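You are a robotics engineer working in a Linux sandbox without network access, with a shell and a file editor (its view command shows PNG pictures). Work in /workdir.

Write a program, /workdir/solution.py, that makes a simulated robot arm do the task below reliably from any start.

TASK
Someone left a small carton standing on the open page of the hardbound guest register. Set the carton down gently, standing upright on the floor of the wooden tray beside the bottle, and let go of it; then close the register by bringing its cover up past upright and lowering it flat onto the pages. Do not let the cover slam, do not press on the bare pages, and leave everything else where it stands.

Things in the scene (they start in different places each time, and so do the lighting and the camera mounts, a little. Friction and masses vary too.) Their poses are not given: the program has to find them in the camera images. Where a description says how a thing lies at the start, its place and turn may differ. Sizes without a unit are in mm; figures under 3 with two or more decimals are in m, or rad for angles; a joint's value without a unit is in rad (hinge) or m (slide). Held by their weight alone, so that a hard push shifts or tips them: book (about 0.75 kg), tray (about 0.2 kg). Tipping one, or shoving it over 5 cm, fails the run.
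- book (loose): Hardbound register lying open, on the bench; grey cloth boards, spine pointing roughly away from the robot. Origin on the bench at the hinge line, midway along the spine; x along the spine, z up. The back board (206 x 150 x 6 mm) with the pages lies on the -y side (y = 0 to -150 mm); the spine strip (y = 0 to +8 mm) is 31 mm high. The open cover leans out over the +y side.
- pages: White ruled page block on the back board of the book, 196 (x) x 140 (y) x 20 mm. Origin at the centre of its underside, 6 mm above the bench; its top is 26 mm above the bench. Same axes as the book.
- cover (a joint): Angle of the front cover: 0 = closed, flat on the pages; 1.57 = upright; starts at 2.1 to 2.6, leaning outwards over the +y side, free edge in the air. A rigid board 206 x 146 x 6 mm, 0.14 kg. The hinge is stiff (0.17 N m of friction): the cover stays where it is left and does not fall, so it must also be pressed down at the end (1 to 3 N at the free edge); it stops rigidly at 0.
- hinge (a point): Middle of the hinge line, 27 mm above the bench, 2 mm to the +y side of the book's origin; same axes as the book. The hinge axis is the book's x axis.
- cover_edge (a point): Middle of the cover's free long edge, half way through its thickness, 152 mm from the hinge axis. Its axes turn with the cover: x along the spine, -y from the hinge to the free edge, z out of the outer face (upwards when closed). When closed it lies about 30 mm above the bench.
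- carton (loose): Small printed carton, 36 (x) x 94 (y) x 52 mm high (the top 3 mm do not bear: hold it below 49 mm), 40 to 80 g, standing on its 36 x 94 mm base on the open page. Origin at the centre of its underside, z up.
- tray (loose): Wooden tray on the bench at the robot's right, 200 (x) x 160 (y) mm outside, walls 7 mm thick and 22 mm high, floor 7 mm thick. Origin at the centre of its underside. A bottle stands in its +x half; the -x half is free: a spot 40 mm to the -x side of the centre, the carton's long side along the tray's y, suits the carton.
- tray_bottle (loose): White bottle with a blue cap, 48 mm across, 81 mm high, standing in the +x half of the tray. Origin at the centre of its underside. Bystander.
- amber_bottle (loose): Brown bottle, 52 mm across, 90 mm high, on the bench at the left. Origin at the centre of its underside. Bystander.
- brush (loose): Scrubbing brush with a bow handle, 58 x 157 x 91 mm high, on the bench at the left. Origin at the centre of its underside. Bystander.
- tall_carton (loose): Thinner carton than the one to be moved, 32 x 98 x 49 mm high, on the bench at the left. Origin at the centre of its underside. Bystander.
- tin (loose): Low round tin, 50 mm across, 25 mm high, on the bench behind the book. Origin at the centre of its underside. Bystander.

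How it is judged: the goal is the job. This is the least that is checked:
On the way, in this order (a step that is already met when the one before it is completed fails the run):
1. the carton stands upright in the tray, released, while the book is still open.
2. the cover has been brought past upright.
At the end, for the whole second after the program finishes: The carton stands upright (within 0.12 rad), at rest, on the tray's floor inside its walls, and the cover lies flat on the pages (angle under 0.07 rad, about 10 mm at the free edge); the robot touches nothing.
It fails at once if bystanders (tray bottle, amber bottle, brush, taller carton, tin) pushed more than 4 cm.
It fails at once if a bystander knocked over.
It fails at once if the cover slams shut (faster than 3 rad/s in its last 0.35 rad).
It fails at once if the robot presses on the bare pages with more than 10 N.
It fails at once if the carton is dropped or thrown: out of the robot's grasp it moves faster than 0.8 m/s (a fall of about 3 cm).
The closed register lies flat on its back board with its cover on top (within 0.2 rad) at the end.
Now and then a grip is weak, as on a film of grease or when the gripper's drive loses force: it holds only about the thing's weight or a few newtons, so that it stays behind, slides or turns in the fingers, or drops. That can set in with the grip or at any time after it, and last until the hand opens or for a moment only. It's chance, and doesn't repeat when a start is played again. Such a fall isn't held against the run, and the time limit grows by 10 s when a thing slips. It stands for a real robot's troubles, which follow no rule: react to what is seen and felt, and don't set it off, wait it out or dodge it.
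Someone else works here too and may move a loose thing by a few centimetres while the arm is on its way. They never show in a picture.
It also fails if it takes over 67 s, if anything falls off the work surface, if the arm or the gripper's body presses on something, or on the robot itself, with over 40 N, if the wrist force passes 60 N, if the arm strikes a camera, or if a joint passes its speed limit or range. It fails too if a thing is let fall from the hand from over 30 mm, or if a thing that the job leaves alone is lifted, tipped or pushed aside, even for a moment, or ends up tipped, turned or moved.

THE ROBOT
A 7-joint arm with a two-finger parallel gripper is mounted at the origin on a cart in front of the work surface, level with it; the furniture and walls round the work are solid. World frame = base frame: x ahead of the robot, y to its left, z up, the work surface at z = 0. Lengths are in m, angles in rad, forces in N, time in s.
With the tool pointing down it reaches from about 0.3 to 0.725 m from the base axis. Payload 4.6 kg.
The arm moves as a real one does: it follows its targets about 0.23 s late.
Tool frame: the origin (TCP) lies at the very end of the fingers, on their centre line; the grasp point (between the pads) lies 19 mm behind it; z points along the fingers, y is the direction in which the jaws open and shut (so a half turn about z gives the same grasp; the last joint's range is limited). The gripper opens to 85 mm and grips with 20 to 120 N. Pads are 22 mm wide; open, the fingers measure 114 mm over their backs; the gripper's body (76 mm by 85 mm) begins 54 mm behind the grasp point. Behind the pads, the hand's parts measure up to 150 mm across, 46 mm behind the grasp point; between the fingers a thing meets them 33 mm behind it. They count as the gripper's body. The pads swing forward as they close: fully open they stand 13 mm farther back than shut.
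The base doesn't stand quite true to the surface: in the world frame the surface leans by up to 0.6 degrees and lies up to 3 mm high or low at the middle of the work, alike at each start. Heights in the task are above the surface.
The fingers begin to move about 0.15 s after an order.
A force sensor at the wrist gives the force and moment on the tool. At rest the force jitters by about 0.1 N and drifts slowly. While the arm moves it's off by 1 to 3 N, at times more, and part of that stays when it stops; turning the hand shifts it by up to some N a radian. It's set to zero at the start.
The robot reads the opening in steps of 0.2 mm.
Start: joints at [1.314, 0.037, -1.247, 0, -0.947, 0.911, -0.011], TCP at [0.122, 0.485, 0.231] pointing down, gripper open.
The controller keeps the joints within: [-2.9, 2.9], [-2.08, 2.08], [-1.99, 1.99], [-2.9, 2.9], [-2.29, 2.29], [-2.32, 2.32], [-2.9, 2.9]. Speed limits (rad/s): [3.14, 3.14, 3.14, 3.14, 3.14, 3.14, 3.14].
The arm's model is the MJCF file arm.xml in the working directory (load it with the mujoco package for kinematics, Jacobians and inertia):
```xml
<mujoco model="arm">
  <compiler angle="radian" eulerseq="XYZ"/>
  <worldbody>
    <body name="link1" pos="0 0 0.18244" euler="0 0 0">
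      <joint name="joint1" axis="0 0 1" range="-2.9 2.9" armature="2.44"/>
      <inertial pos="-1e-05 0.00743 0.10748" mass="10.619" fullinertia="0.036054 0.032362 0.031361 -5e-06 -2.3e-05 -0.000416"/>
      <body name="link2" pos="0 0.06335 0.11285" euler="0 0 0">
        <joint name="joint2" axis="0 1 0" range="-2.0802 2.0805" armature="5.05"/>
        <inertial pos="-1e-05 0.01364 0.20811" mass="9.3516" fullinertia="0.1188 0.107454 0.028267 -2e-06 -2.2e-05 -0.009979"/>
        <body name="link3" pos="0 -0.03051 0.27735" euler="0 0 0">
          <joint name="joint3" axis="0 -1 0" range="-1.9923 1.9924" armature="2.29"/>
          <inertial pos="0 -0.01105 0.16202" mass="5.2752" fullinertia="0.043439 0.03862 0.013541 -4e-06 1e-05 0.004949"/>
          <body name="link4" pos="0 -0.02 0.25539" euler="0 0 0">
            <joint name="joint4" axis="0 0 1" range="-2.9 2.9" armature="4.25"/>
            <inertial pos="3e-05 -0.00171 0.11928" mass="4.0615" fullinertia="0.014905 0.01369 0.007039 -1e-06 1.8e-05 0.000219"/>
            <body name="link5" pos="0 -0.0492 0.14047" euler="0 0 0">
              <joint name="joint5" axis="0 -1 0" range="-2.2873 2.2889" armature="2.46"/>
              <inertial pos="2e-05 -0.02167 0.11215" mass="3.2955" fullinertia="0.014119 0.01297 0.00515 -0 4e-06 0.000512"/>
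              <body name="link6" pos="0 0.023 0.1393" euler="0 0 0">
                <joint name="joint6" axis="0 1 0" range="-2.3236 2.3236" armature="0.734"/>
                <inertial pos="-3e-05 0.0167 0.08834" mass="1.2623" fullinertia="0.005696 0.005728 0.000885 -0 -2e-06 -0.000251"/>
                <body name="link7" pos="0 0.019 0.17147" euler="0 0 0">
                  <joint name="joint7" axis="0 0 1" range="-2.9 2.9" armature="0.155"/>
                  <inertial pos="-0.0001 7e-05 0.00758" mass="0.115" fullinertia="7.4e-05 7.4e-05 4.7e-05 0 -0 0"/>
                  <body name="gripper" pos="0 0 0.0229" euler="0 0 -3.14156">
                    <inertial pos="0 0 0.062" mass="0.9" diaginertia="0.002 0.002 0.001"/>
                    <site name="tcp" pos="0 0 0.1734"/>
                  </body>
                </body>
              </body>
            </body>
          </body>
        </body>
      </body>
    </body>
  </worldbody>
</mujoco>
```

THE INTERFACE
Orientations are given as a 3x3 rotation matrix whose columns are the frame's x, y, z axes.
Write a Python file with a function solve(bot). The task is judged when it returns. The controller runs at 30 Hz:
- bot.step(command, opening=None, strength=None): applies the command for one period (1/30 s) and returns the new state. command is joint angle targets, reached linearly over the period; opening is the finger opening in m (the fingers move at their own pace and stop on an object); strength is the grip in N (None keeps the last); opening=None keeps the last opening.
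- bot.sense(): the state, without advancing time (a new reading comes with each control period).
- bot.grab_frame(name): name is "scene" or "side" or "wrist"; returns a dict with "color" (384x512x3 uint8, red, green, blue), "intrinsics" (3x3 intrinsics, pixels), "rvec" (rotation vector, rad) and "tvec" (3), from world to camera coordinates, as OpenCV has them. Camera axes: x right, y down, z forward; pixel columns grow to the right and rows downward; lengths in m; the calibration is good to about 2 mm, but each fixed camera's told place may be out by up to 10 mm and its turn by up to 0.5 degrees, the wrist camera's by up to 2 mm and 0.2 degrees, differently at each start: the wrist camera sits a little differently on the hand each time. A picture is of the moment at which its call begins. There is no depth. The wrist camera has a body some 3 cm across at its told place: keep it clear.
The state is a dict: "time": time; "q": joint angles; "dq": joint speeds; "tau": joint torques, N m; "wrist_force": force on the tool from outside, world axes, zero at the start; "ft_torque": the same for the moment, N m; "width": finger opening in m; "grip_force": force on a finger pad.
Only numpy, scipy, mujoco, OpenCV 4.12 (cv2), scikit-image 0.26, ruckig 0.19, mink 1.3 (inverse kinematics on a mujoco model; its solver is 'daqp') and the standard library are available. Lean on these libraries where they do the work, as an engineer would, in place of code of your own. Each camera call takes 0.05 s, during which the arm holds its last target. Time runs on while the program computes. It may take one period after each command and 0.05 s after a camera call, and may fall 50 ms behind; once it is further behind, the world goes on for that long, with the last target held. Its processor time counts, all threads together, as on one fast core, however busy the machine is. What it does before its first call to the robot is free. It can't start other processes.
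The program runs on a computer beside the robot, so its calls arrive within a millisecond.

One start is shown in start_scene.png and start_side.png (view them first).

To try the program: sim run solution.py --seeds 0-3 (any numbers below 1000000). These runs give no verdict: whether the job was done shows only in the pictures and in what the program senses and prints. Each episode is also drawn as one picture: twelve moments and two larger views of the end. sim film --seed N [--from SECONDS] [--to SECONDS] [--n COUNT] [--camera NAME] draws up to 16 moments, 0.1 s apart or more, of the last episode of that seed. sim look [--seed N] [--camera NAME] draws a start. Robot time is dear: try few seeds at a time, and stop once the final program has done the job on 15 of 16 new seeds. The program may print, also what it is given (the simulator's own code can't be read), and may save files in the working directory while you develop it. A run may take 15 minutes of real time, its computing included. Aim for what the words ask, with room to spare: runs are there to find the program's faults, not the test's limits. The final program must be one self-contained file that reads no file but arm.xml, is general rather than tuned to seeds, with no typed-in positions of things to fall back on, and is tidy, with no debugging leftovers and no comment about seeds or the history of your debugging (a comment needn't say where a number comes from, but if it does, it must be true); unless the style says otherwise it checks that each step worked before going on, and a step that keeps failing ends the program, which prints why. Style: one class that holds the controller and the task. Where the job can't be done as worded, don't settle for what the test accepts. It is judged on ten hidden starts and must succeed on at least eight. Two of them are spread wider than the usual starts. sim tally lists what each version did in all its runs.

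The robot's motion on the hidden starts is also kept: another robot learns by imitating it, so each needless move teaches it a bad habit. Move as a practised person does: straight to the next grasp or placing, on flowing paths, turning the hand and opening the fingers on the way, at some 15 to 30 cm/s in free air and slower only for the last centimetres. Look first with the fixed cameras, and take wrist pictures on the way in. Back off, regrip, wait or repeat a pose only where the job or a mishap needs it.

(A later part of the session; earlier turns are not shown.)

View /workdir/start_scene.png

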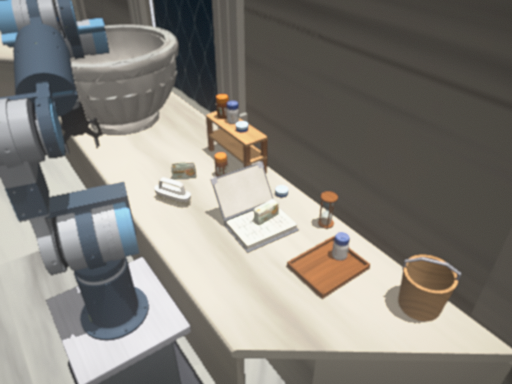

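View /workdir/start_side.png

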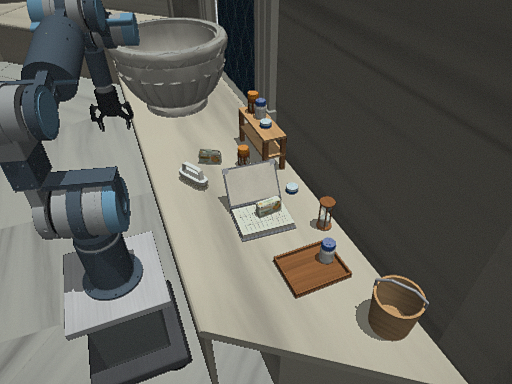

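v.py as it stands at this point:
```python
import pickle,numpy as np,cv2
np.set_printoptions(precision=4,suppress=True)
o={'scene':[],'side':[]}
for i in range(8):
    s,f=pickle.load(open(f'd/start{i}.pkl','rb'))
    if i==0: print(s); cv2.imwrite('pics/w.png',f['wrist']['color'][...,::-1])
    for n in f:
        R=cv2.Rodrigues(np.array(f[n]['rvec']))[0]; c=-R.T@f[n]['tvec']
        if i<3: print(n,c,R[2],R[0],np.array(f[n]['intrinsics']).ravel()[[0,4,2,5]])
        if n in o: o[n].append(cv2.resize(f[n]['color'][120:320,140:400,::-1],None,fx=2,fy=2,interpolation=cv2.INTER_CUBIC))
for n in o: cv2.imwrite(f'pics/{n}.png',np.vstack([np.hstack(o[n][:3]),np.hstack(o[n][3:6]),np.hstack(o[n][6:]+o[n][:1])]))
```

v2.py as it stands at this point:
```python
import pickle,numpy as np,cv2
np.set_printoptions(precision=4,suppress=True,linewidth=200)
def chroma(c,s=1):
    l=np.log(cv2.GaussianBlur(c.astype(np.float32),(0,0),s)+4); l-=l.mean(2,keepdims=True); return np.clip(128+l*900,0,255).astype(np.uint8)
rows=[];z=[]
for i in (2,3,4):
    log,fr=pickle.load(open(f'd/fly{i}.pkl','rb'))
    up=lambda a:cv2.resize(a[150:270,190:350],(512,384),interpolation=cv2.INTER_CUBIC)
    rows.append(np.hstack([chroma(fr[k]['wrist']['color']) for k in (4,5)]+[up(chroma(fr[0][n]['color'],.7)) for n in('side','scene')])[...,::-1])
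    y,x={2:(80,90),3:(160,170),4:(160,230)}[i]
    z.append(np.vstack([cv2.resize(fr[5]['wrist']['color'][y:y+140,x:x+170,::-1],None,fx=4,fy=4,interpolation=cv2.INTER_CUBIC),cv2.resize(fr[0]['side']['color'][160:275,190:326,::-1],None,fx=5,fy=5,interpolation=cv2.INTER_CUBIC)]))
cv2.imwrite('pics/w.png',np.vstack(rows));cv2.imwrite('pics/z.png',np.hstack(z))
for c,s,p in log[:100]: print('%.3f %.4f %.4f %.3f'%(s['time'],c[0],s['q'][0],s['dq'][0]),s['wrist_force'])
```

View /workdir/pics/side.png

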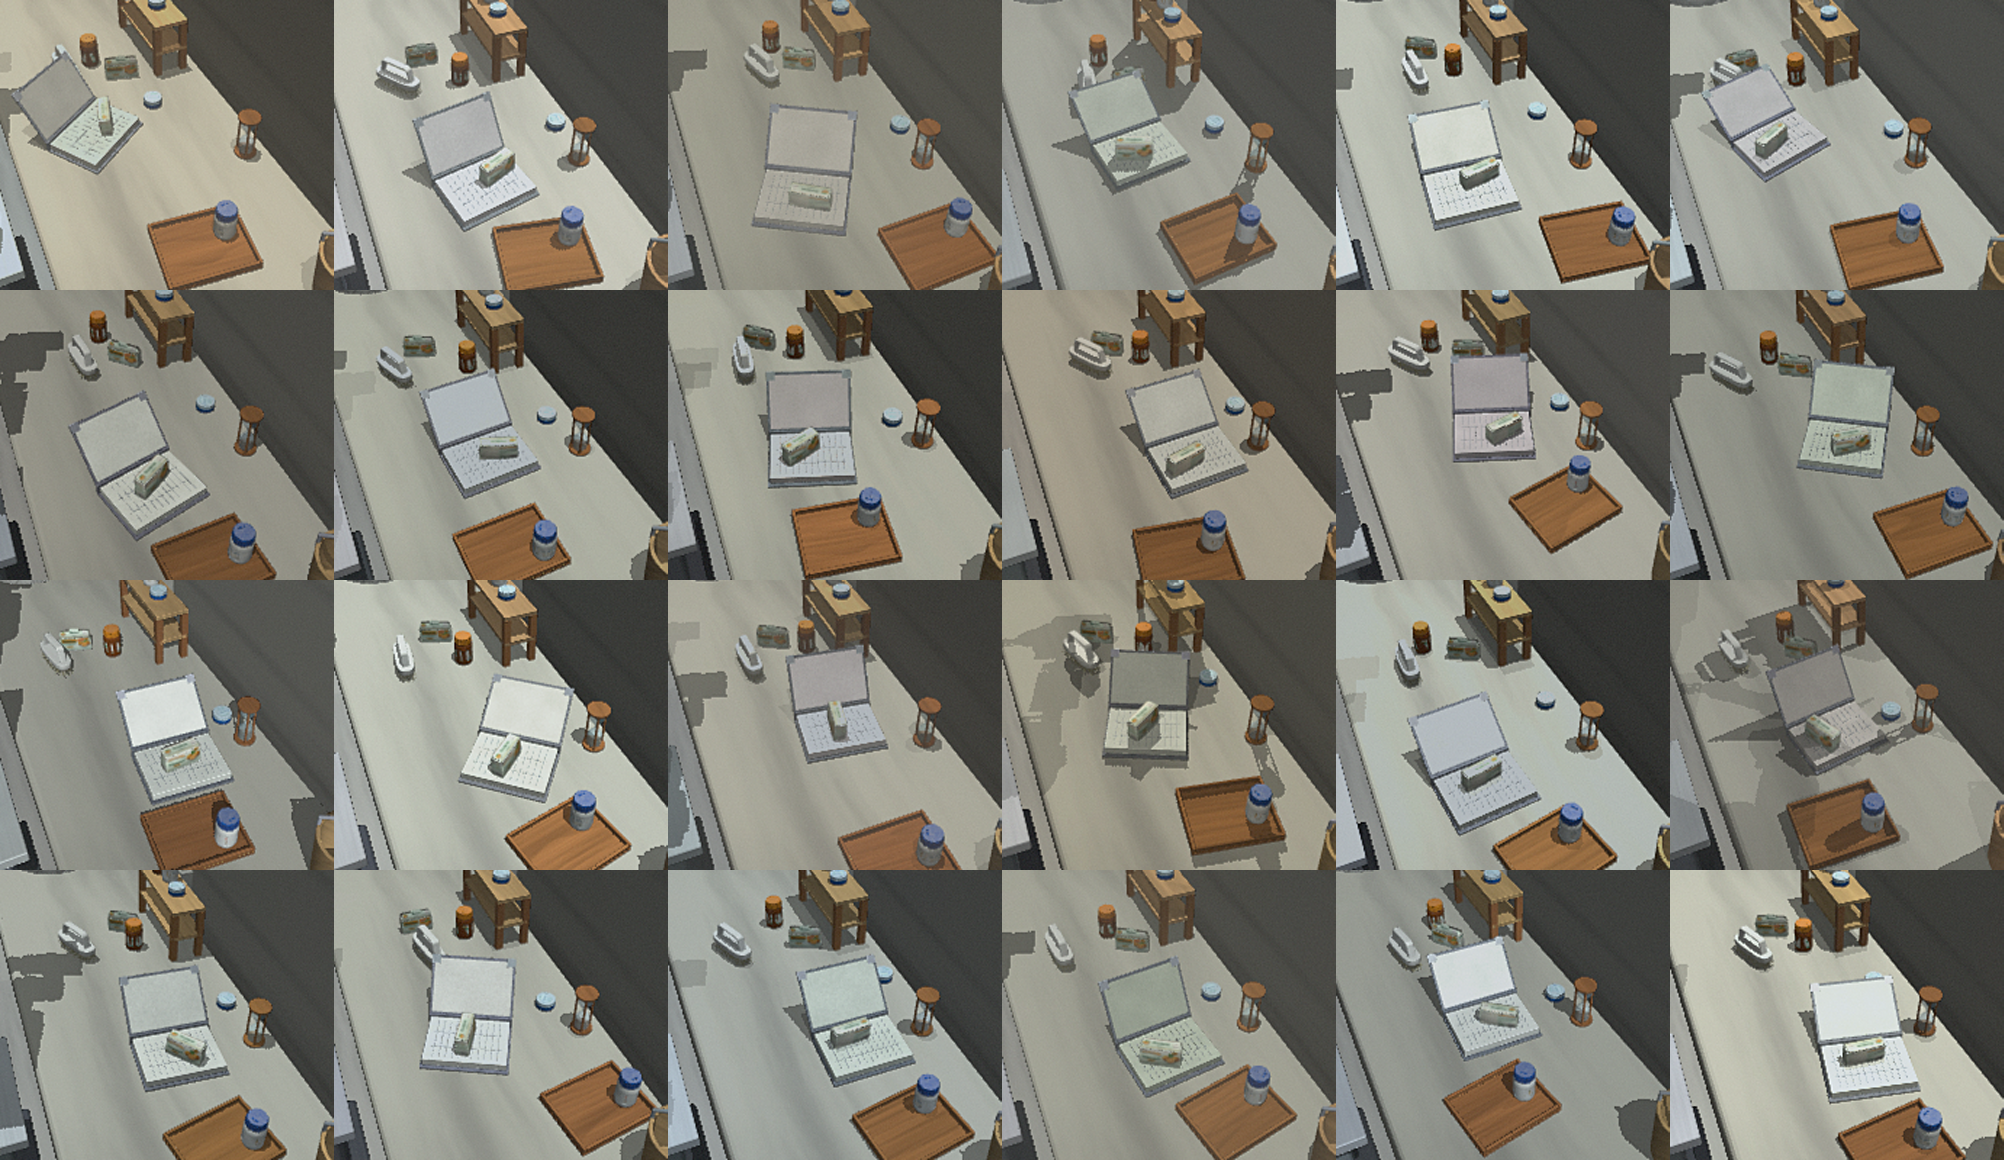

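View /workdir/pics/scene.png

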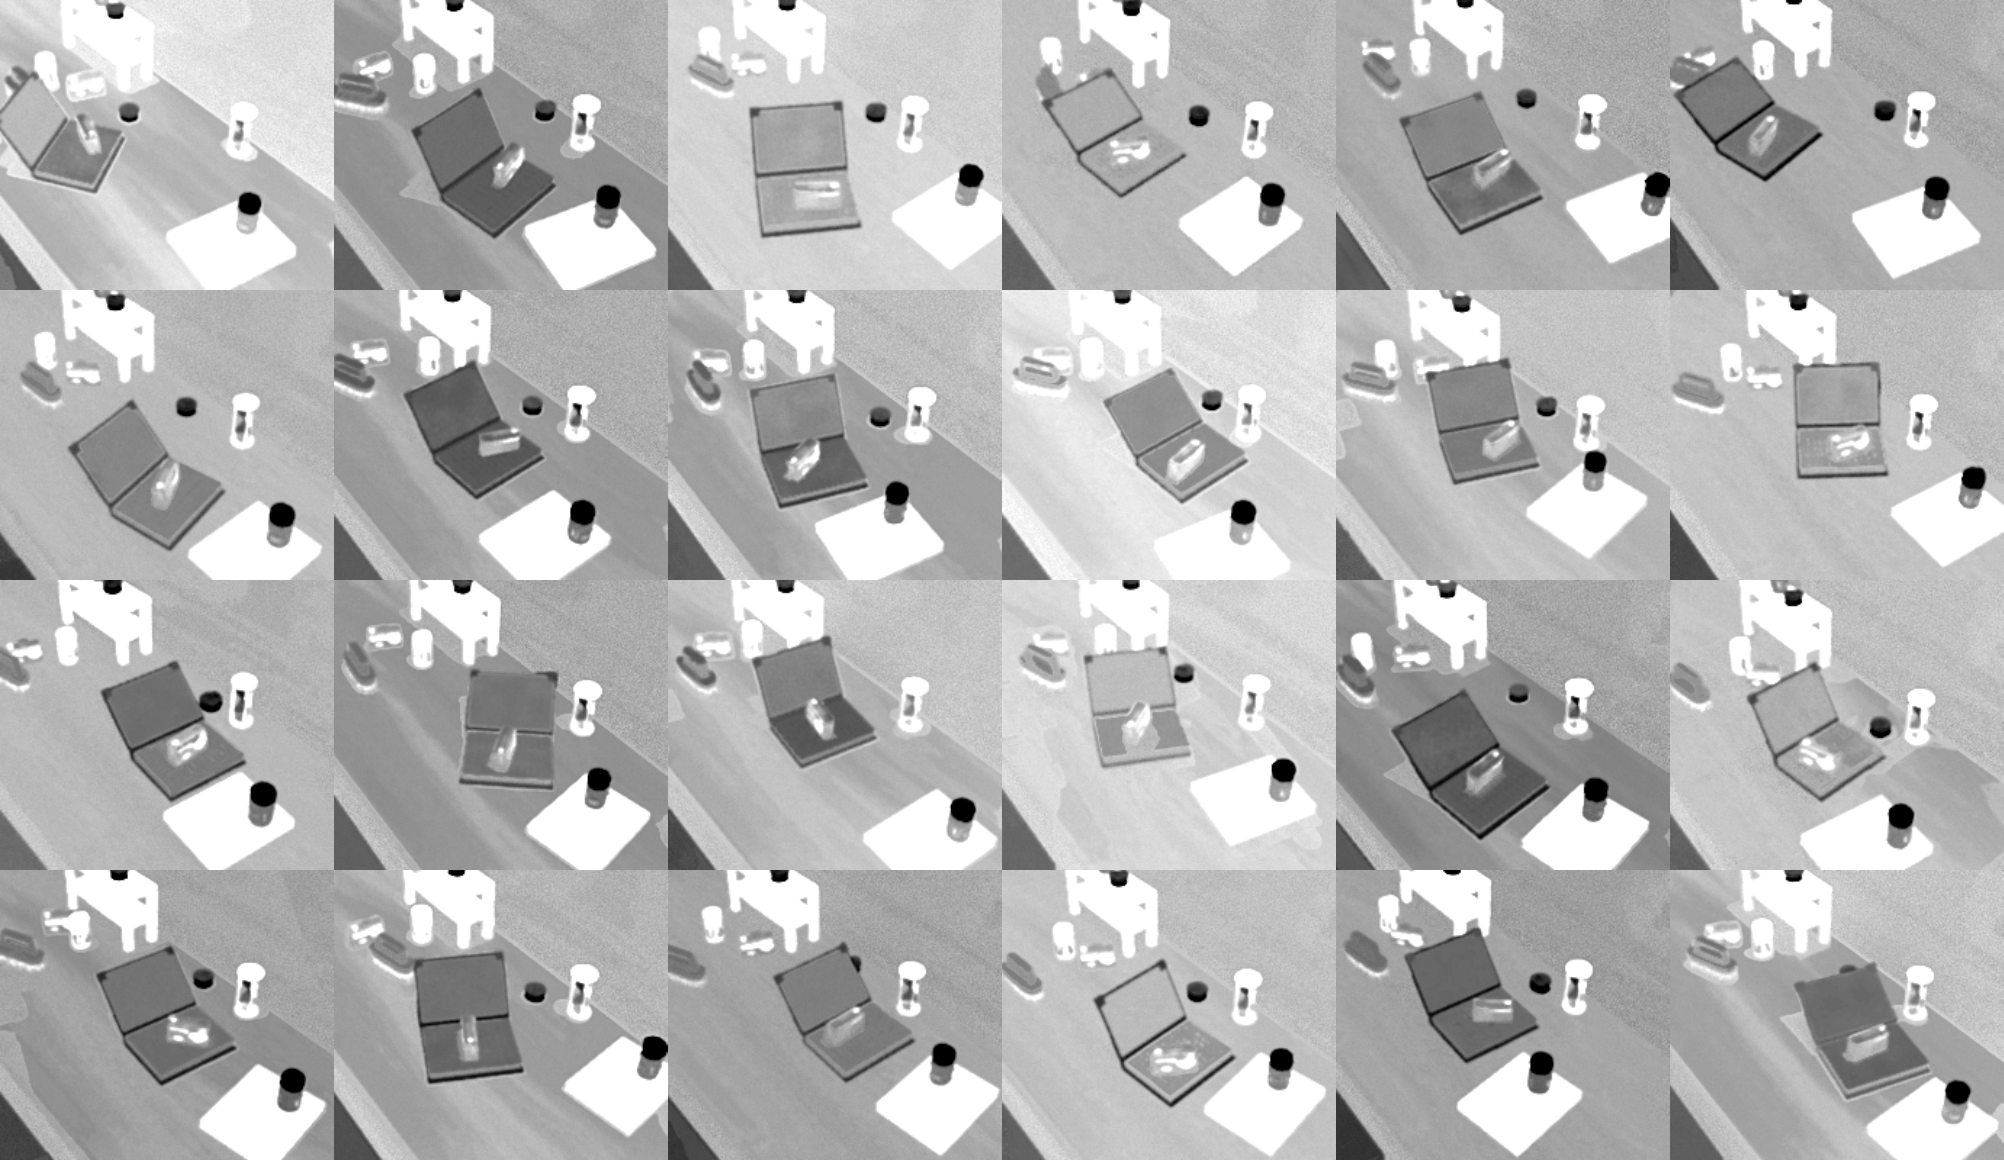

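```bash
cd /workdir; cat > vis.py <<'E'
"""Move the carton from the open register to the tray, then close the register.

Things are found by fitting the outlines of box models to colour ratios, which
shadows hardly change: first in the fixed cameras, then in wrist pictures taken
on the way.  The cover is pushed shut along its arc with the closed fingertips.

A pose is (x, y, z, yaw, angle).  The angle is the cover's for the book; for the
hand and the carton it is the tilt about their own y axis.  The hand's yaw is
the side its camera is on; the carton's is the direction of its long side.
"""
import itertools
from types import SimpleNamespace

import cv2
import mink
import mujoco
import numpy as np
import ruckig
from scipy.spatial.transform import Rotation

cv2.setNumThreads(1)

PAGE_TOP = 0.026
PAGE_MIDDLE = (0.0, -0.075, PAGE_TOP)
HINGE = np.array([0.0, 0.002, 0.027])
COVER_REACH, COVER_THICKNESS = 0.152, 0.006
CARTON_SIZE = (0.093, 0.034, 0.051)
TRAY_FLOOR = 0.007
BOTTLE_RADIUS, BOTTLE_TOP = 0.024, 0.088

# Weights on log(R, G, B).
YELLOW = np.float32([0.5, 0.5, -1.0])
RED = np.float32([1.0, -1.0, 0.0])


# ---------------------------------------------------------------- geometry

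def wrap(angle, period=2 * np.pi):
    return (angle + period / 2) % period - period / 2


def box(xs, ys, zs):
    return np.array(list(itertools.product(xs, ys, zs)))


def grid(*axes):
    return np.stack(np.meshgrid(*axes, indexing="ij"), -1).reshape(-1, len(axes))


def turn(points, angle, axis):
    """Turn points about a coordinate axis; points and angles broadcast."""
    i, j = (axis + 1) % 3, (axis + 2) % 3
    cos, sin = np.cos(angle), np.sin(angle)
    first = cos * points[..., i] - sin * points[..., j]
    out = np.empty(np.shape(first) + (3,))
    out[..., i], out[..., axis] = first, points[..., axis]
    out[..., j] = sin * points[..., i] + cos * points[..., j]
    return out


def to_world(pose, points):
    return turn(np.asarray(points, float), pose[..., 3], 2) + pose[..., :3]


def to_local(pose, points):
    return turn(np.asarray(points)[..., :3] - pose[:3], -pose[3], 2)


def book_corners(poses):
    poses = poses[:, None]
    fixed = np.vstack([box((-0.103, 0.103), (-0.150, 0.0), (0.0, 0.006)),
                       box((-0.098, 0.098), (-0.145, -0.005), (0.006, PAGE_TOP)),
                       box((-0.103, 0.103), (0.0, 0.008), (0.0, 0.031))])
    cover = box((-0.103, 0.103), (-COVER_REACH, 0.0), (0.0, COVER_THICKNESS))
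    cover = turn(cover, -poses[..., 4], 0) + HINGE
    return np.concatenate([to_world(poses, fixed), to_world(poses, cover)], 1)


def tray_corners(poses):
    return to_world(poses[:, None], box((-0.1, 0.1), (-0.08, 0.08), (0.0, 0.022)))


def carton_corners(poses, size=CARTON_SIZE):
    """The carton's pose is that of its centre."""
    corners = box(*[(-side / 2, side / 2) for side in size])
    return to_world(poses[:, None], turn(corners, poses[:, None, 4], 1))


# A thing's corners, the colour that sets it off, and its usual contrast.
BOOK = SimpleNamespace(corners=book_corners, colour=-YELLOW, contrast=0.05)
TRAY = SimpleNamespace(corners=tray_corners, colour=RED, contrast=0.3)
CARTON = SimpleNamespace(corners=carton_corners, colour=YELLOW, contrast=0.06)

BOX_EDGES = np.array([(a, a | bit) for a in range(8) for bit in (1, 2, 4) if not a & bit])


# ------------------------------------------------------------------ vision

def make_view(frame, halve=False):
    image = frame["color"].astype(np.float32)
    lens = np.array(frame["intrinsics"], float)
    if halve:
        image = cv2.pyrDown(image)
        lens[:2] /= 2
    rotation = cv2.Rodrigues(np.array(frame["rvec"], float))[0]
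    return SimpleNamespace(log=cv2.log(image + 4), matrix=lens @ rotation, focal=lens[0, 0],
                           eye=-rotation.T @ np.ravel(frame["tvec"]), fields={},
                           clear=np.ones(image.shape[:2], np.uint8))


def project(view, points):
    rays = ((points - view.eye).reshape(-1, 3) @ view.matrix.T).reshape(points.shape)
    return (rays[..., :2] / np.maximum(rays[..., 2:], 0.02)).astype(np.float32)


def unproject(view, pixels, height):
    rays = np.c_[pixels, np.ones(len(pixels))] @ np.linalg.inv(view.matrix).T
    return view.eye + rays * (height - view.eye[2]) / rays[:, 2:]


def sample(image, pixels):
    return cv2.remap(image, np.ascontiguousarray(pixels), None, cv2.INTER_LINEAR)


def hide(view, corners):
    """Leave out the part of the picture that a convex body covers."""
    cv2.fillConvexPoly(view.clear, cv2.convexHull(project(view, corners).astype(np.int32)), 0)
    view.fields = {}


def edge_field(view, thing, blur):
    """Vectors of length 0..1 that point out of regions of the thing's colour."""
    key = (*thing.colour, blur)
    if key not in view.fields:
        clear = view.clear.astype(np.float32)
        weight = cv2.GaussianBlur(clear, (0, 0), blur)
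        tint = cv2.transform(view.log, thing.colour[None]) * clear
        tint = cv2.GaussianBlur(tint, (0, 0), blur) / (weight + 1e-6)
        dx, dy = (cv2.Sobel(tint, -1, *order, scale=-blur / 3) for order in ((1, 0), (0, 1)))
        gain = cv2.erode(clear, None) / (cv2.magnitude(dx, dy) + thing.contrast)
        view.fields[key] = cv2.merge([dx * gain, dy * gain])
    return view.fields[key]


def outline(view, thing, pose, spacing):
    """Points on the silhouette, as weights on the corners, and their outward normals."""
    corners = thing.corners(pose[None])[0]
    pixels = project(view, corners)
    weights, normals, hulls = [], [], []
    unit = np.eye(len(corners), dtype=np.float32)
    for first in range(0, len(corners), 8):
        starts = first + cv2.convexHull(pixels[first:first + 8], returnPoints=False).ravel()
        ends = np.roll(starts, -1)
        out = (pixels[ends] - pixels[starts])[:, ::-1] * np.float32([1, -1])
        out /= np.linalg.norm(out, axis=1, keepdims=True) + 1e-6
        hulls.append((out, (out * pixels[starts]).sum(1)))
        middles = (corners[ends] + corners[starts]) / 2 - view.eye
        lengths = (np.linalg.norm(np.cross(corners[ends] - corners[starts], middles), axis=1)
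                   / np.linalg.norm(middles, axis=1))
        marks = np.r_[0, np.cumsum(lengths)]
        places = np.interp(np.arange(spacing / 2, marks[-1], spacing), marks, np.arange(len(marks)))
        side, share = places.astype(int), np.float32(places % 1)[:, None]
        weights.append(unit[starts[side]] * (1 - share) + unit[ends[side]] * share)
        normals.append(out[side])
    weights, normals = np.vstack(weights), np.vstack(normals)
    beyond = weights @ pixels + 1.5 * normals
    free = np.all([(beyond @ out.T > offset).any(1) for out, offset in hulls], 0)
    return weights[free], normals[free]


def support(views, outlines, thing, poses, blur):
    """How well the pictures bear out the outline at each pose, -1..1."""
    corners, total = thing.corners(poses), 0.0
    for view, (weights, normals) in zip(views, outlines):
        vectors = sample(edge_field(view, thing, blur), weights @ project(view, corners))
        total = total + vectors.reshape(len(poses), -1) @ normals.ravel() / len(normals)
    return total / len(views)


def fit(views, thing, guess, reach, step, tries=3, inertia=0.0):
    """The best pose within guess +- reach: a grid search, then a polish of its peaks.

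    Also gives the support per visible outline point and the share of the outline
    in sight.  With inertia, what the pictures leave open stays as guessed.
    """
    reach, step = np.array(reach, float), np.array(step, float)
    spacing = np.ptp(thing.corners(guess[None])[0], axis=0).max() / 16
    rng = np.random.default_rng(0)

    def rate(poses, around, blur, spacing):
        outlines = [outline(view, thing, around, spacing) for view in views]
        change = np.linalg.norm((poses - guess) / np.maximum(reach, 1e-9), axis=1)
        return support(views, outlines, thing, poses, blur) - inertia * change

    counts = (reach / np.maximum(step, 1e-9) + 1e-6).astype(int)
    axes = [g + s * np.arange(-n, n + 1) for g, s, n in zip(guess, step, counts)]
    groups = [grid(*axes[:3], yaws, axes[4]) for yaws in np.array_split(axes[3], 1 + counts[3] // 2)]
    poses = np.vstack(groups)
    scores = np.concatenate([rate(group, group.mean(0), 2.0, spacing) for group in groups])
    results = []
    for _ in range(tries):
        pose = poses[scores.argmax()]
        scores[(np.abs(poses - pose) <= 1.5 * step).all(1)] = -np.inf
        spread = np.diag(np.where(reach > 0, 0.7 * step, 0.0))
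        for blur in (2.0, 1.0, 1.0, 1.0, 1.0):
            cloud = pose + rng.standard_normal((120, len(spread))) @ spread
            marks = rate(cloud, pose, blur, spacing / 2)
            elite = cloud[np.argsort(-marks)[:14]]
            spread, pose = (elite - pose) / np.sqrt(len(elite)), elite[:7].mean(0)
        results.append((marks.max(), pose))
    pose = max(results, key=lambda result: result[0])[1]
    outlines = [outline(view, thing, pose, spacing / 2) for view in views]
    seen = np.mean([sample(view.clear, weights @ project(view, thing.corners(pose[None]))).mean()
                    for view, (weights, _) in zip(views, outlines)])
    score = support(views, outlines, thing, pose[None], 1.0)[0] / max(seen, 0.05)
    return SimpleNamespace(pose=pose, score=score, seen=seen)
E
cat > dbg.py <<'E'
import cv2,numpy as np
def draw(V,view,frame,items,S=3):
    im=cv2.resize(frame['color'][...,::-1],(view.log.shape[1]*S,view.log.shape[0]*S),interpolation=cv2.INTER_CUBIC)
    for th,p,c in items:
        w,n=V.outline(view,th,p,.005)
        for q in w@V.project(view,th.corners(p[None])[0]): cv2.circle(im,tuple(((q+.5)*S).astype(int).tolist()),1,c,-1)
    return im
def tile(L,n):
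    L=list(L)
    while len(L)%n: L.append(L[0]*0)
    return np.vstack([np.hstack(L[k:k+n]) for k in range(0,len(L),n)])
E
cat > t1.py <<'E'
import os; os.environ['OMP_NUM_THREADS']='1'
import vis as V,pickle,time
from vis import *
from dbg import *
np.set_printoptions(precision=3,suppress=True,linewidth=200)
L=[]
for i in range(32):
    s,f=pickle.load(open(f'd/start{i}.pkl','rb')); t=time.process_time()
    vs=[make_view(f[n]) for n in('scene','side')]
    b=fit(vs,BOOK,np.array([.5,.05,0,0,2.35]),(.25,.3,0,1.05,.2),(.014,.014,0,.15,.25),5)
    bs=[fit([v],BOOK,b.pose,(.02,.02,0,.1,.3),(.007,.007,0,.05,.1),2) for v in vs]
    bp=np.mean([x.pose for x in bs],0)
    for v,x in zip(vs,bs): v.eye+=(bp-x.pose)[:3]
    t1=time.process_time()
    tr=fit(vs,TRAY,np.array([.5,-.3,0,0,0]),(.25,.25,0,1.5,0),(.016,.016,0,.2,0),4)
    t2=time.process_time()
    c=fit(vs,CARTON,np.r_[to_world(bp,PAGE_MIDDLE)+[0,0,.0255],0,0],(.08,.08,0,1.6,0),(.008,.008,0,.2,0),5)
    print(i,bp[[0,1,3,4]],(bs[0].pose-bs[1].pose)[[0,1,3,4]],'%.2f %.2f'%(bs[0].score,bs[1].score),tr.pose[[0,1,3]],'%.2f'%tr.score,to_local(bp,c.pose)[:2],'%.2f %.2f'%(wrap(c.pose[3]-bp[3],np.pi),c.score),'t %.2f %.2f %.2f'%(t1-t,t2-t1,time.process_time()-t2))
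    im=draw(V,vs[1],f['side'],[(BOOK,bp,(0,0,255)),(TRAY,tr.pose,(0,255,0)),(CARTON,c.pose,(255,0,0))],2)
    u,w=(project(vs[1],bp[:3])*2).astype(int); L.append(im[w-110:w+230,u-90:u+160])
    pickle.dump((bp,tr.pose,c.pose),open(f'd/est{i}.pkl','wb'))
cv2.imwrite('pics/z.png',tile(L,8))
E
python t1.py
```

View /workdir/pics/z.png

```text
0 [ 0.481  0.05  -0.349  2.314] [ 0.01   0.006  0.007 -0.209] 0.40 0.47 [ 0.449 -0.255  0.142] 0.37 [-0.021 -0.069] -0.72 0.30 t 0.17 0.04 0.03
1 [ 0.592  0.022 -0.265  2.428] [ 0.005  0.012  0.011 -0.121] 0.59 0.65 [ 0.433 -0.248 -0.072] 0.43 [ 0.022 -0.102] -0.03 0.45 t 0.16 0.04 0.03
2 [0.572 0.031 0.098 2.195] [-0.011 -0.     0.03  -0.057] 0.57 0.66 [ 0.525 -0.264 -0.025] 0.41 [-0.013 -0.063] -0.04 0.44 t 0.16 0.04 0.04
3 [0.521 0.1   0.125 2.522] [-0.007  0.005  0.014 -0.092] 0.56 0.61 [ 0.545 -0.224 -0.025] 0.35 [-0.027 -0.091] -0.31 0.33 t 0.15 0.04 0.04
4 [0.46  0.102 0.109 2.593] [-0.003  0.008 -0.002 -0.025] 0.59 0.65 [ 0.436 -0.292 -0.025] 0.37 [-0.007 -0.079] 0.70 0.47 t 0.16 0.04 0.03
5 [ 0.458 -0.029  0.02   2.066] [-0.001 -0.006  0.026 -0.053] 0.53 0.68 [ 0.564 -0.301 -0.018] 0.38 [ 0.018 -0.08 ] -0.73 0.45 t 0.15 0.04 0.04
6 [0.48  0.003 0.149 2.426] [-0.003  0.003  0.009  0.035] 0.47 0.59 [ 0.521 -0.288 -0.195] 0.37 [ 0.025 -0.083] 1.21 0.31 t 0.15 0.04 0.03
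7 [0.509 0.181 0.122 2.485] [ 0.003 -0.005  0.    -0.064] 0.55 0.62 [ 0.508 -0.225 -0.094] 0.37 [-0.014 -0.082] 1.09 0.40 t 0.15 0.04 0.03
8 [0.378 0.197 0.621 2.122] [0.009 0.009 0.029 0.001] 0.49 0.61 [ 0.517 -0.272 -0.128] 0.34 [ 0.015 -0.092] 0.69 0.26 t 0.15 0.04 0.03
9 [0.46  0.013 0.185 2.065] [0.01  0.007 0.009 0.016] 0.51 0.57 [ 0.527 -0.276 -0.195] 0.37 [ 0.044 -0.06 ] 0.31 0.38 t 0.14 0.04 0.03
10 [ 0.455  0.001 -0.491  2.145] [ 0.012 -0.003  0.009 -0.037] 0.53 0.54 [ 0.646 -0.278  0.03 ] 0.38 [ 0.023 -0.068] 0.01 0.27 t 0.15 0.04 0.03
11 [0.464 0.151 0.125 2.549] [-0.016 -0.015 -0.017  0.049] 0.48 0.45 [ 0.544 -0.219  0.071] 0.35 [-0.017 -0.073] -0.21 0.35 t 0.15 0.04 0.03
12 [ 0.443  0.019 -0.098  2.586] [ 0.013 -0.009 -0.01   0.031] 0.48 0.59 [ 0.64  -0.28  -0.151] 0.40 [ 0.026 -0.061] 0.22 0.34 t 0.14 0.05 0.04
13 [0.424 0.201 0.269 2.552] [ 0.007  0.    -0.002  0.019] 0.61 0.66 [ 0.539 -0.263 -0.167] 0.39 [-0.031 -0.081] 0.40 0.40 t 0.16 0.04 0.03
14 [ 0.45  -0.035  0.273  2.321] [ 0.005  0.021 -0.008  0.023] 0.54 0.63 [ 0.517 -0.312  0.063] 0.37 [ 0.001 -0.062] 0.39 0.40 t 0.17 0.04 0.04
15 [0.507 0.065 0.055 2.359] [ 0.005 -0.002  0.027 -0.163] 0.57 0.67 [ 0.45  -0.261  0.019] 0.41 [ 0.018 -0.083] -0.50 0.40 t 0.15 0.04 0.03
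16 [ 0.479  0.047 -0.288  2.015] [ 0.001  0.01   0.02  -0.024] 0.51 0.62 [ 0.454 -0.251 -0.138] 0.41 [-0.025 -0.071] 0.76 0.46 t 0.15 0.04 0.03
17 [0.558 0.017 0.048 2.513] [ 0.01   0.017  0.01  -0.026] 0.58 0.64 [ 0.434 -0.291 -0.163] 0.38 [-0.041 -0.095] 0.21 0.40 t 0.14 0.04 0.03
18 [ 0.556  0.13  -0.366  2.318] [ 0.013 -0.014 -0.001  0.095] 0.57 0.61 [ 0.592 -0.207  0.166] 0.38 [ 0.027 -0.088] 0.60 0.40 t 0.14 0.04 0.03
19 [ 0.587  0.079 -0.564  2.002] [-0.021  0.002 -0.035 -0.1  ] 0.50 0.49 [ 0.62  -0.278 -0.029] 0.38 [ 0.014 -0.087] 0.52 0.36 t 0.15 0.04 0.03
20 [ 0.556 -0.017 -0.069  2.446] [ 0.006  0.003  0.009 -0.074] 0.55 0.62 [ 0.497 -0.271 -0.075] 0.44 [-0.003 -0.068] 0.19 0.53 t 0.14 0.04 0.03
21 [ 0.565  0.012 -0.689  2.57 ] [ 0.024  0.022  0.    -0.18 ] 0.39 0.55 [ 0.542 -0.284  0.194] 0.38 [-0.01  -0.086] 1.37 0.31 t 0.14 0.04 0.03
22 [ 0.55   0.115 -0.122  2.067] [-0.009 -0.007  0.018 -0.086] 0.57 0.65 [ 0.51  -0.336 -0.012] 0.34 [-0.009 -0.075] 1.45 0.48 t 0.14 0.04 0.03
23 [ 0.507  0.111 -0.405  2.456] [ 0.012  0.008 -0.013 -0.02 ] 0.48 0.48 [ 0.562 -0.244 -0.172] 0.38 [-0.008 -0.067] 1.09 0.35 t 0.15 0.04 0.03
24 [ 0.433 -0.032  0.086  2.558] [-0.005  0.01  -0.001 -0.014] 0.54 0.63 [ 0.511 -0.311  0.183] 0.39 [-0.003 -0.058] 0.13 0.41 t 0.14 0.04 0.03
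25 [0.508 0.065 0.118 2.139] [-0.009 -0.024  0.002 -0.034] 0.54 0.52 [ 0.422 -0.244 -0.063] 0.37 [-0.04  -0.082] -1.23 0.32 t 0.15 0.04 0.03
26 [ 0.533  0.025 -0.087  2.44 ] [-0.005  0.009 -0.001  0.005] 0.52 0.61 [ 0.525 -0.306  0.189] 0.38 [ 0.013 -0.084] -0.70 0.39 t 0.14 0.04 0.03
27 [ 0.481  0.05  -0.443  2.018] [ 0.001  0.005  0.017 -0.054] 0.56 0.62 [ 0.654 -0.281  0.142] 0.39 [-0.005 -0.079] 1.47 0.44 t 0.14 0.04 0.03
28 [ 0.564  0.006 -0.031  2.347] [-0.002  0.007  0.003 -0.096] 0.47 0.52 [ 0.565 -0.299  0.126] 0.37 [-0.027 -0.056] 0.06 0.31 t 0.15 0.04 0.03
29 [ 0.511 -0.011  0.107  2.093] [ 0.016 -0.01  -0.001  0.024] 0.58 0.57 [ 0.586 -0.281  0.19 ] 0.38 [-0.058 -0.135] -0.06 0.36 t 0.14 0.04 0.03
30 [ 0.526  0.088 -0.037  2.302] [ 0.006 -0.004 -0.013  0.041] 0.60 0.63 [ 0.444 -0.212  0.161] 0.43 [ 0.014 -0.085] -0.66 0.38 t 0.14 0.04 0.03
31 [ 0.556 -0.054 -0.207  2.585] [ 0.011  0.011  0.002 -0.017] 0.46 0.61 [ 0.511 -0.339  0.085] 0.39 [-0.011 -0.063] 0.09 0.48 t 0.14 0.04 0.03
```

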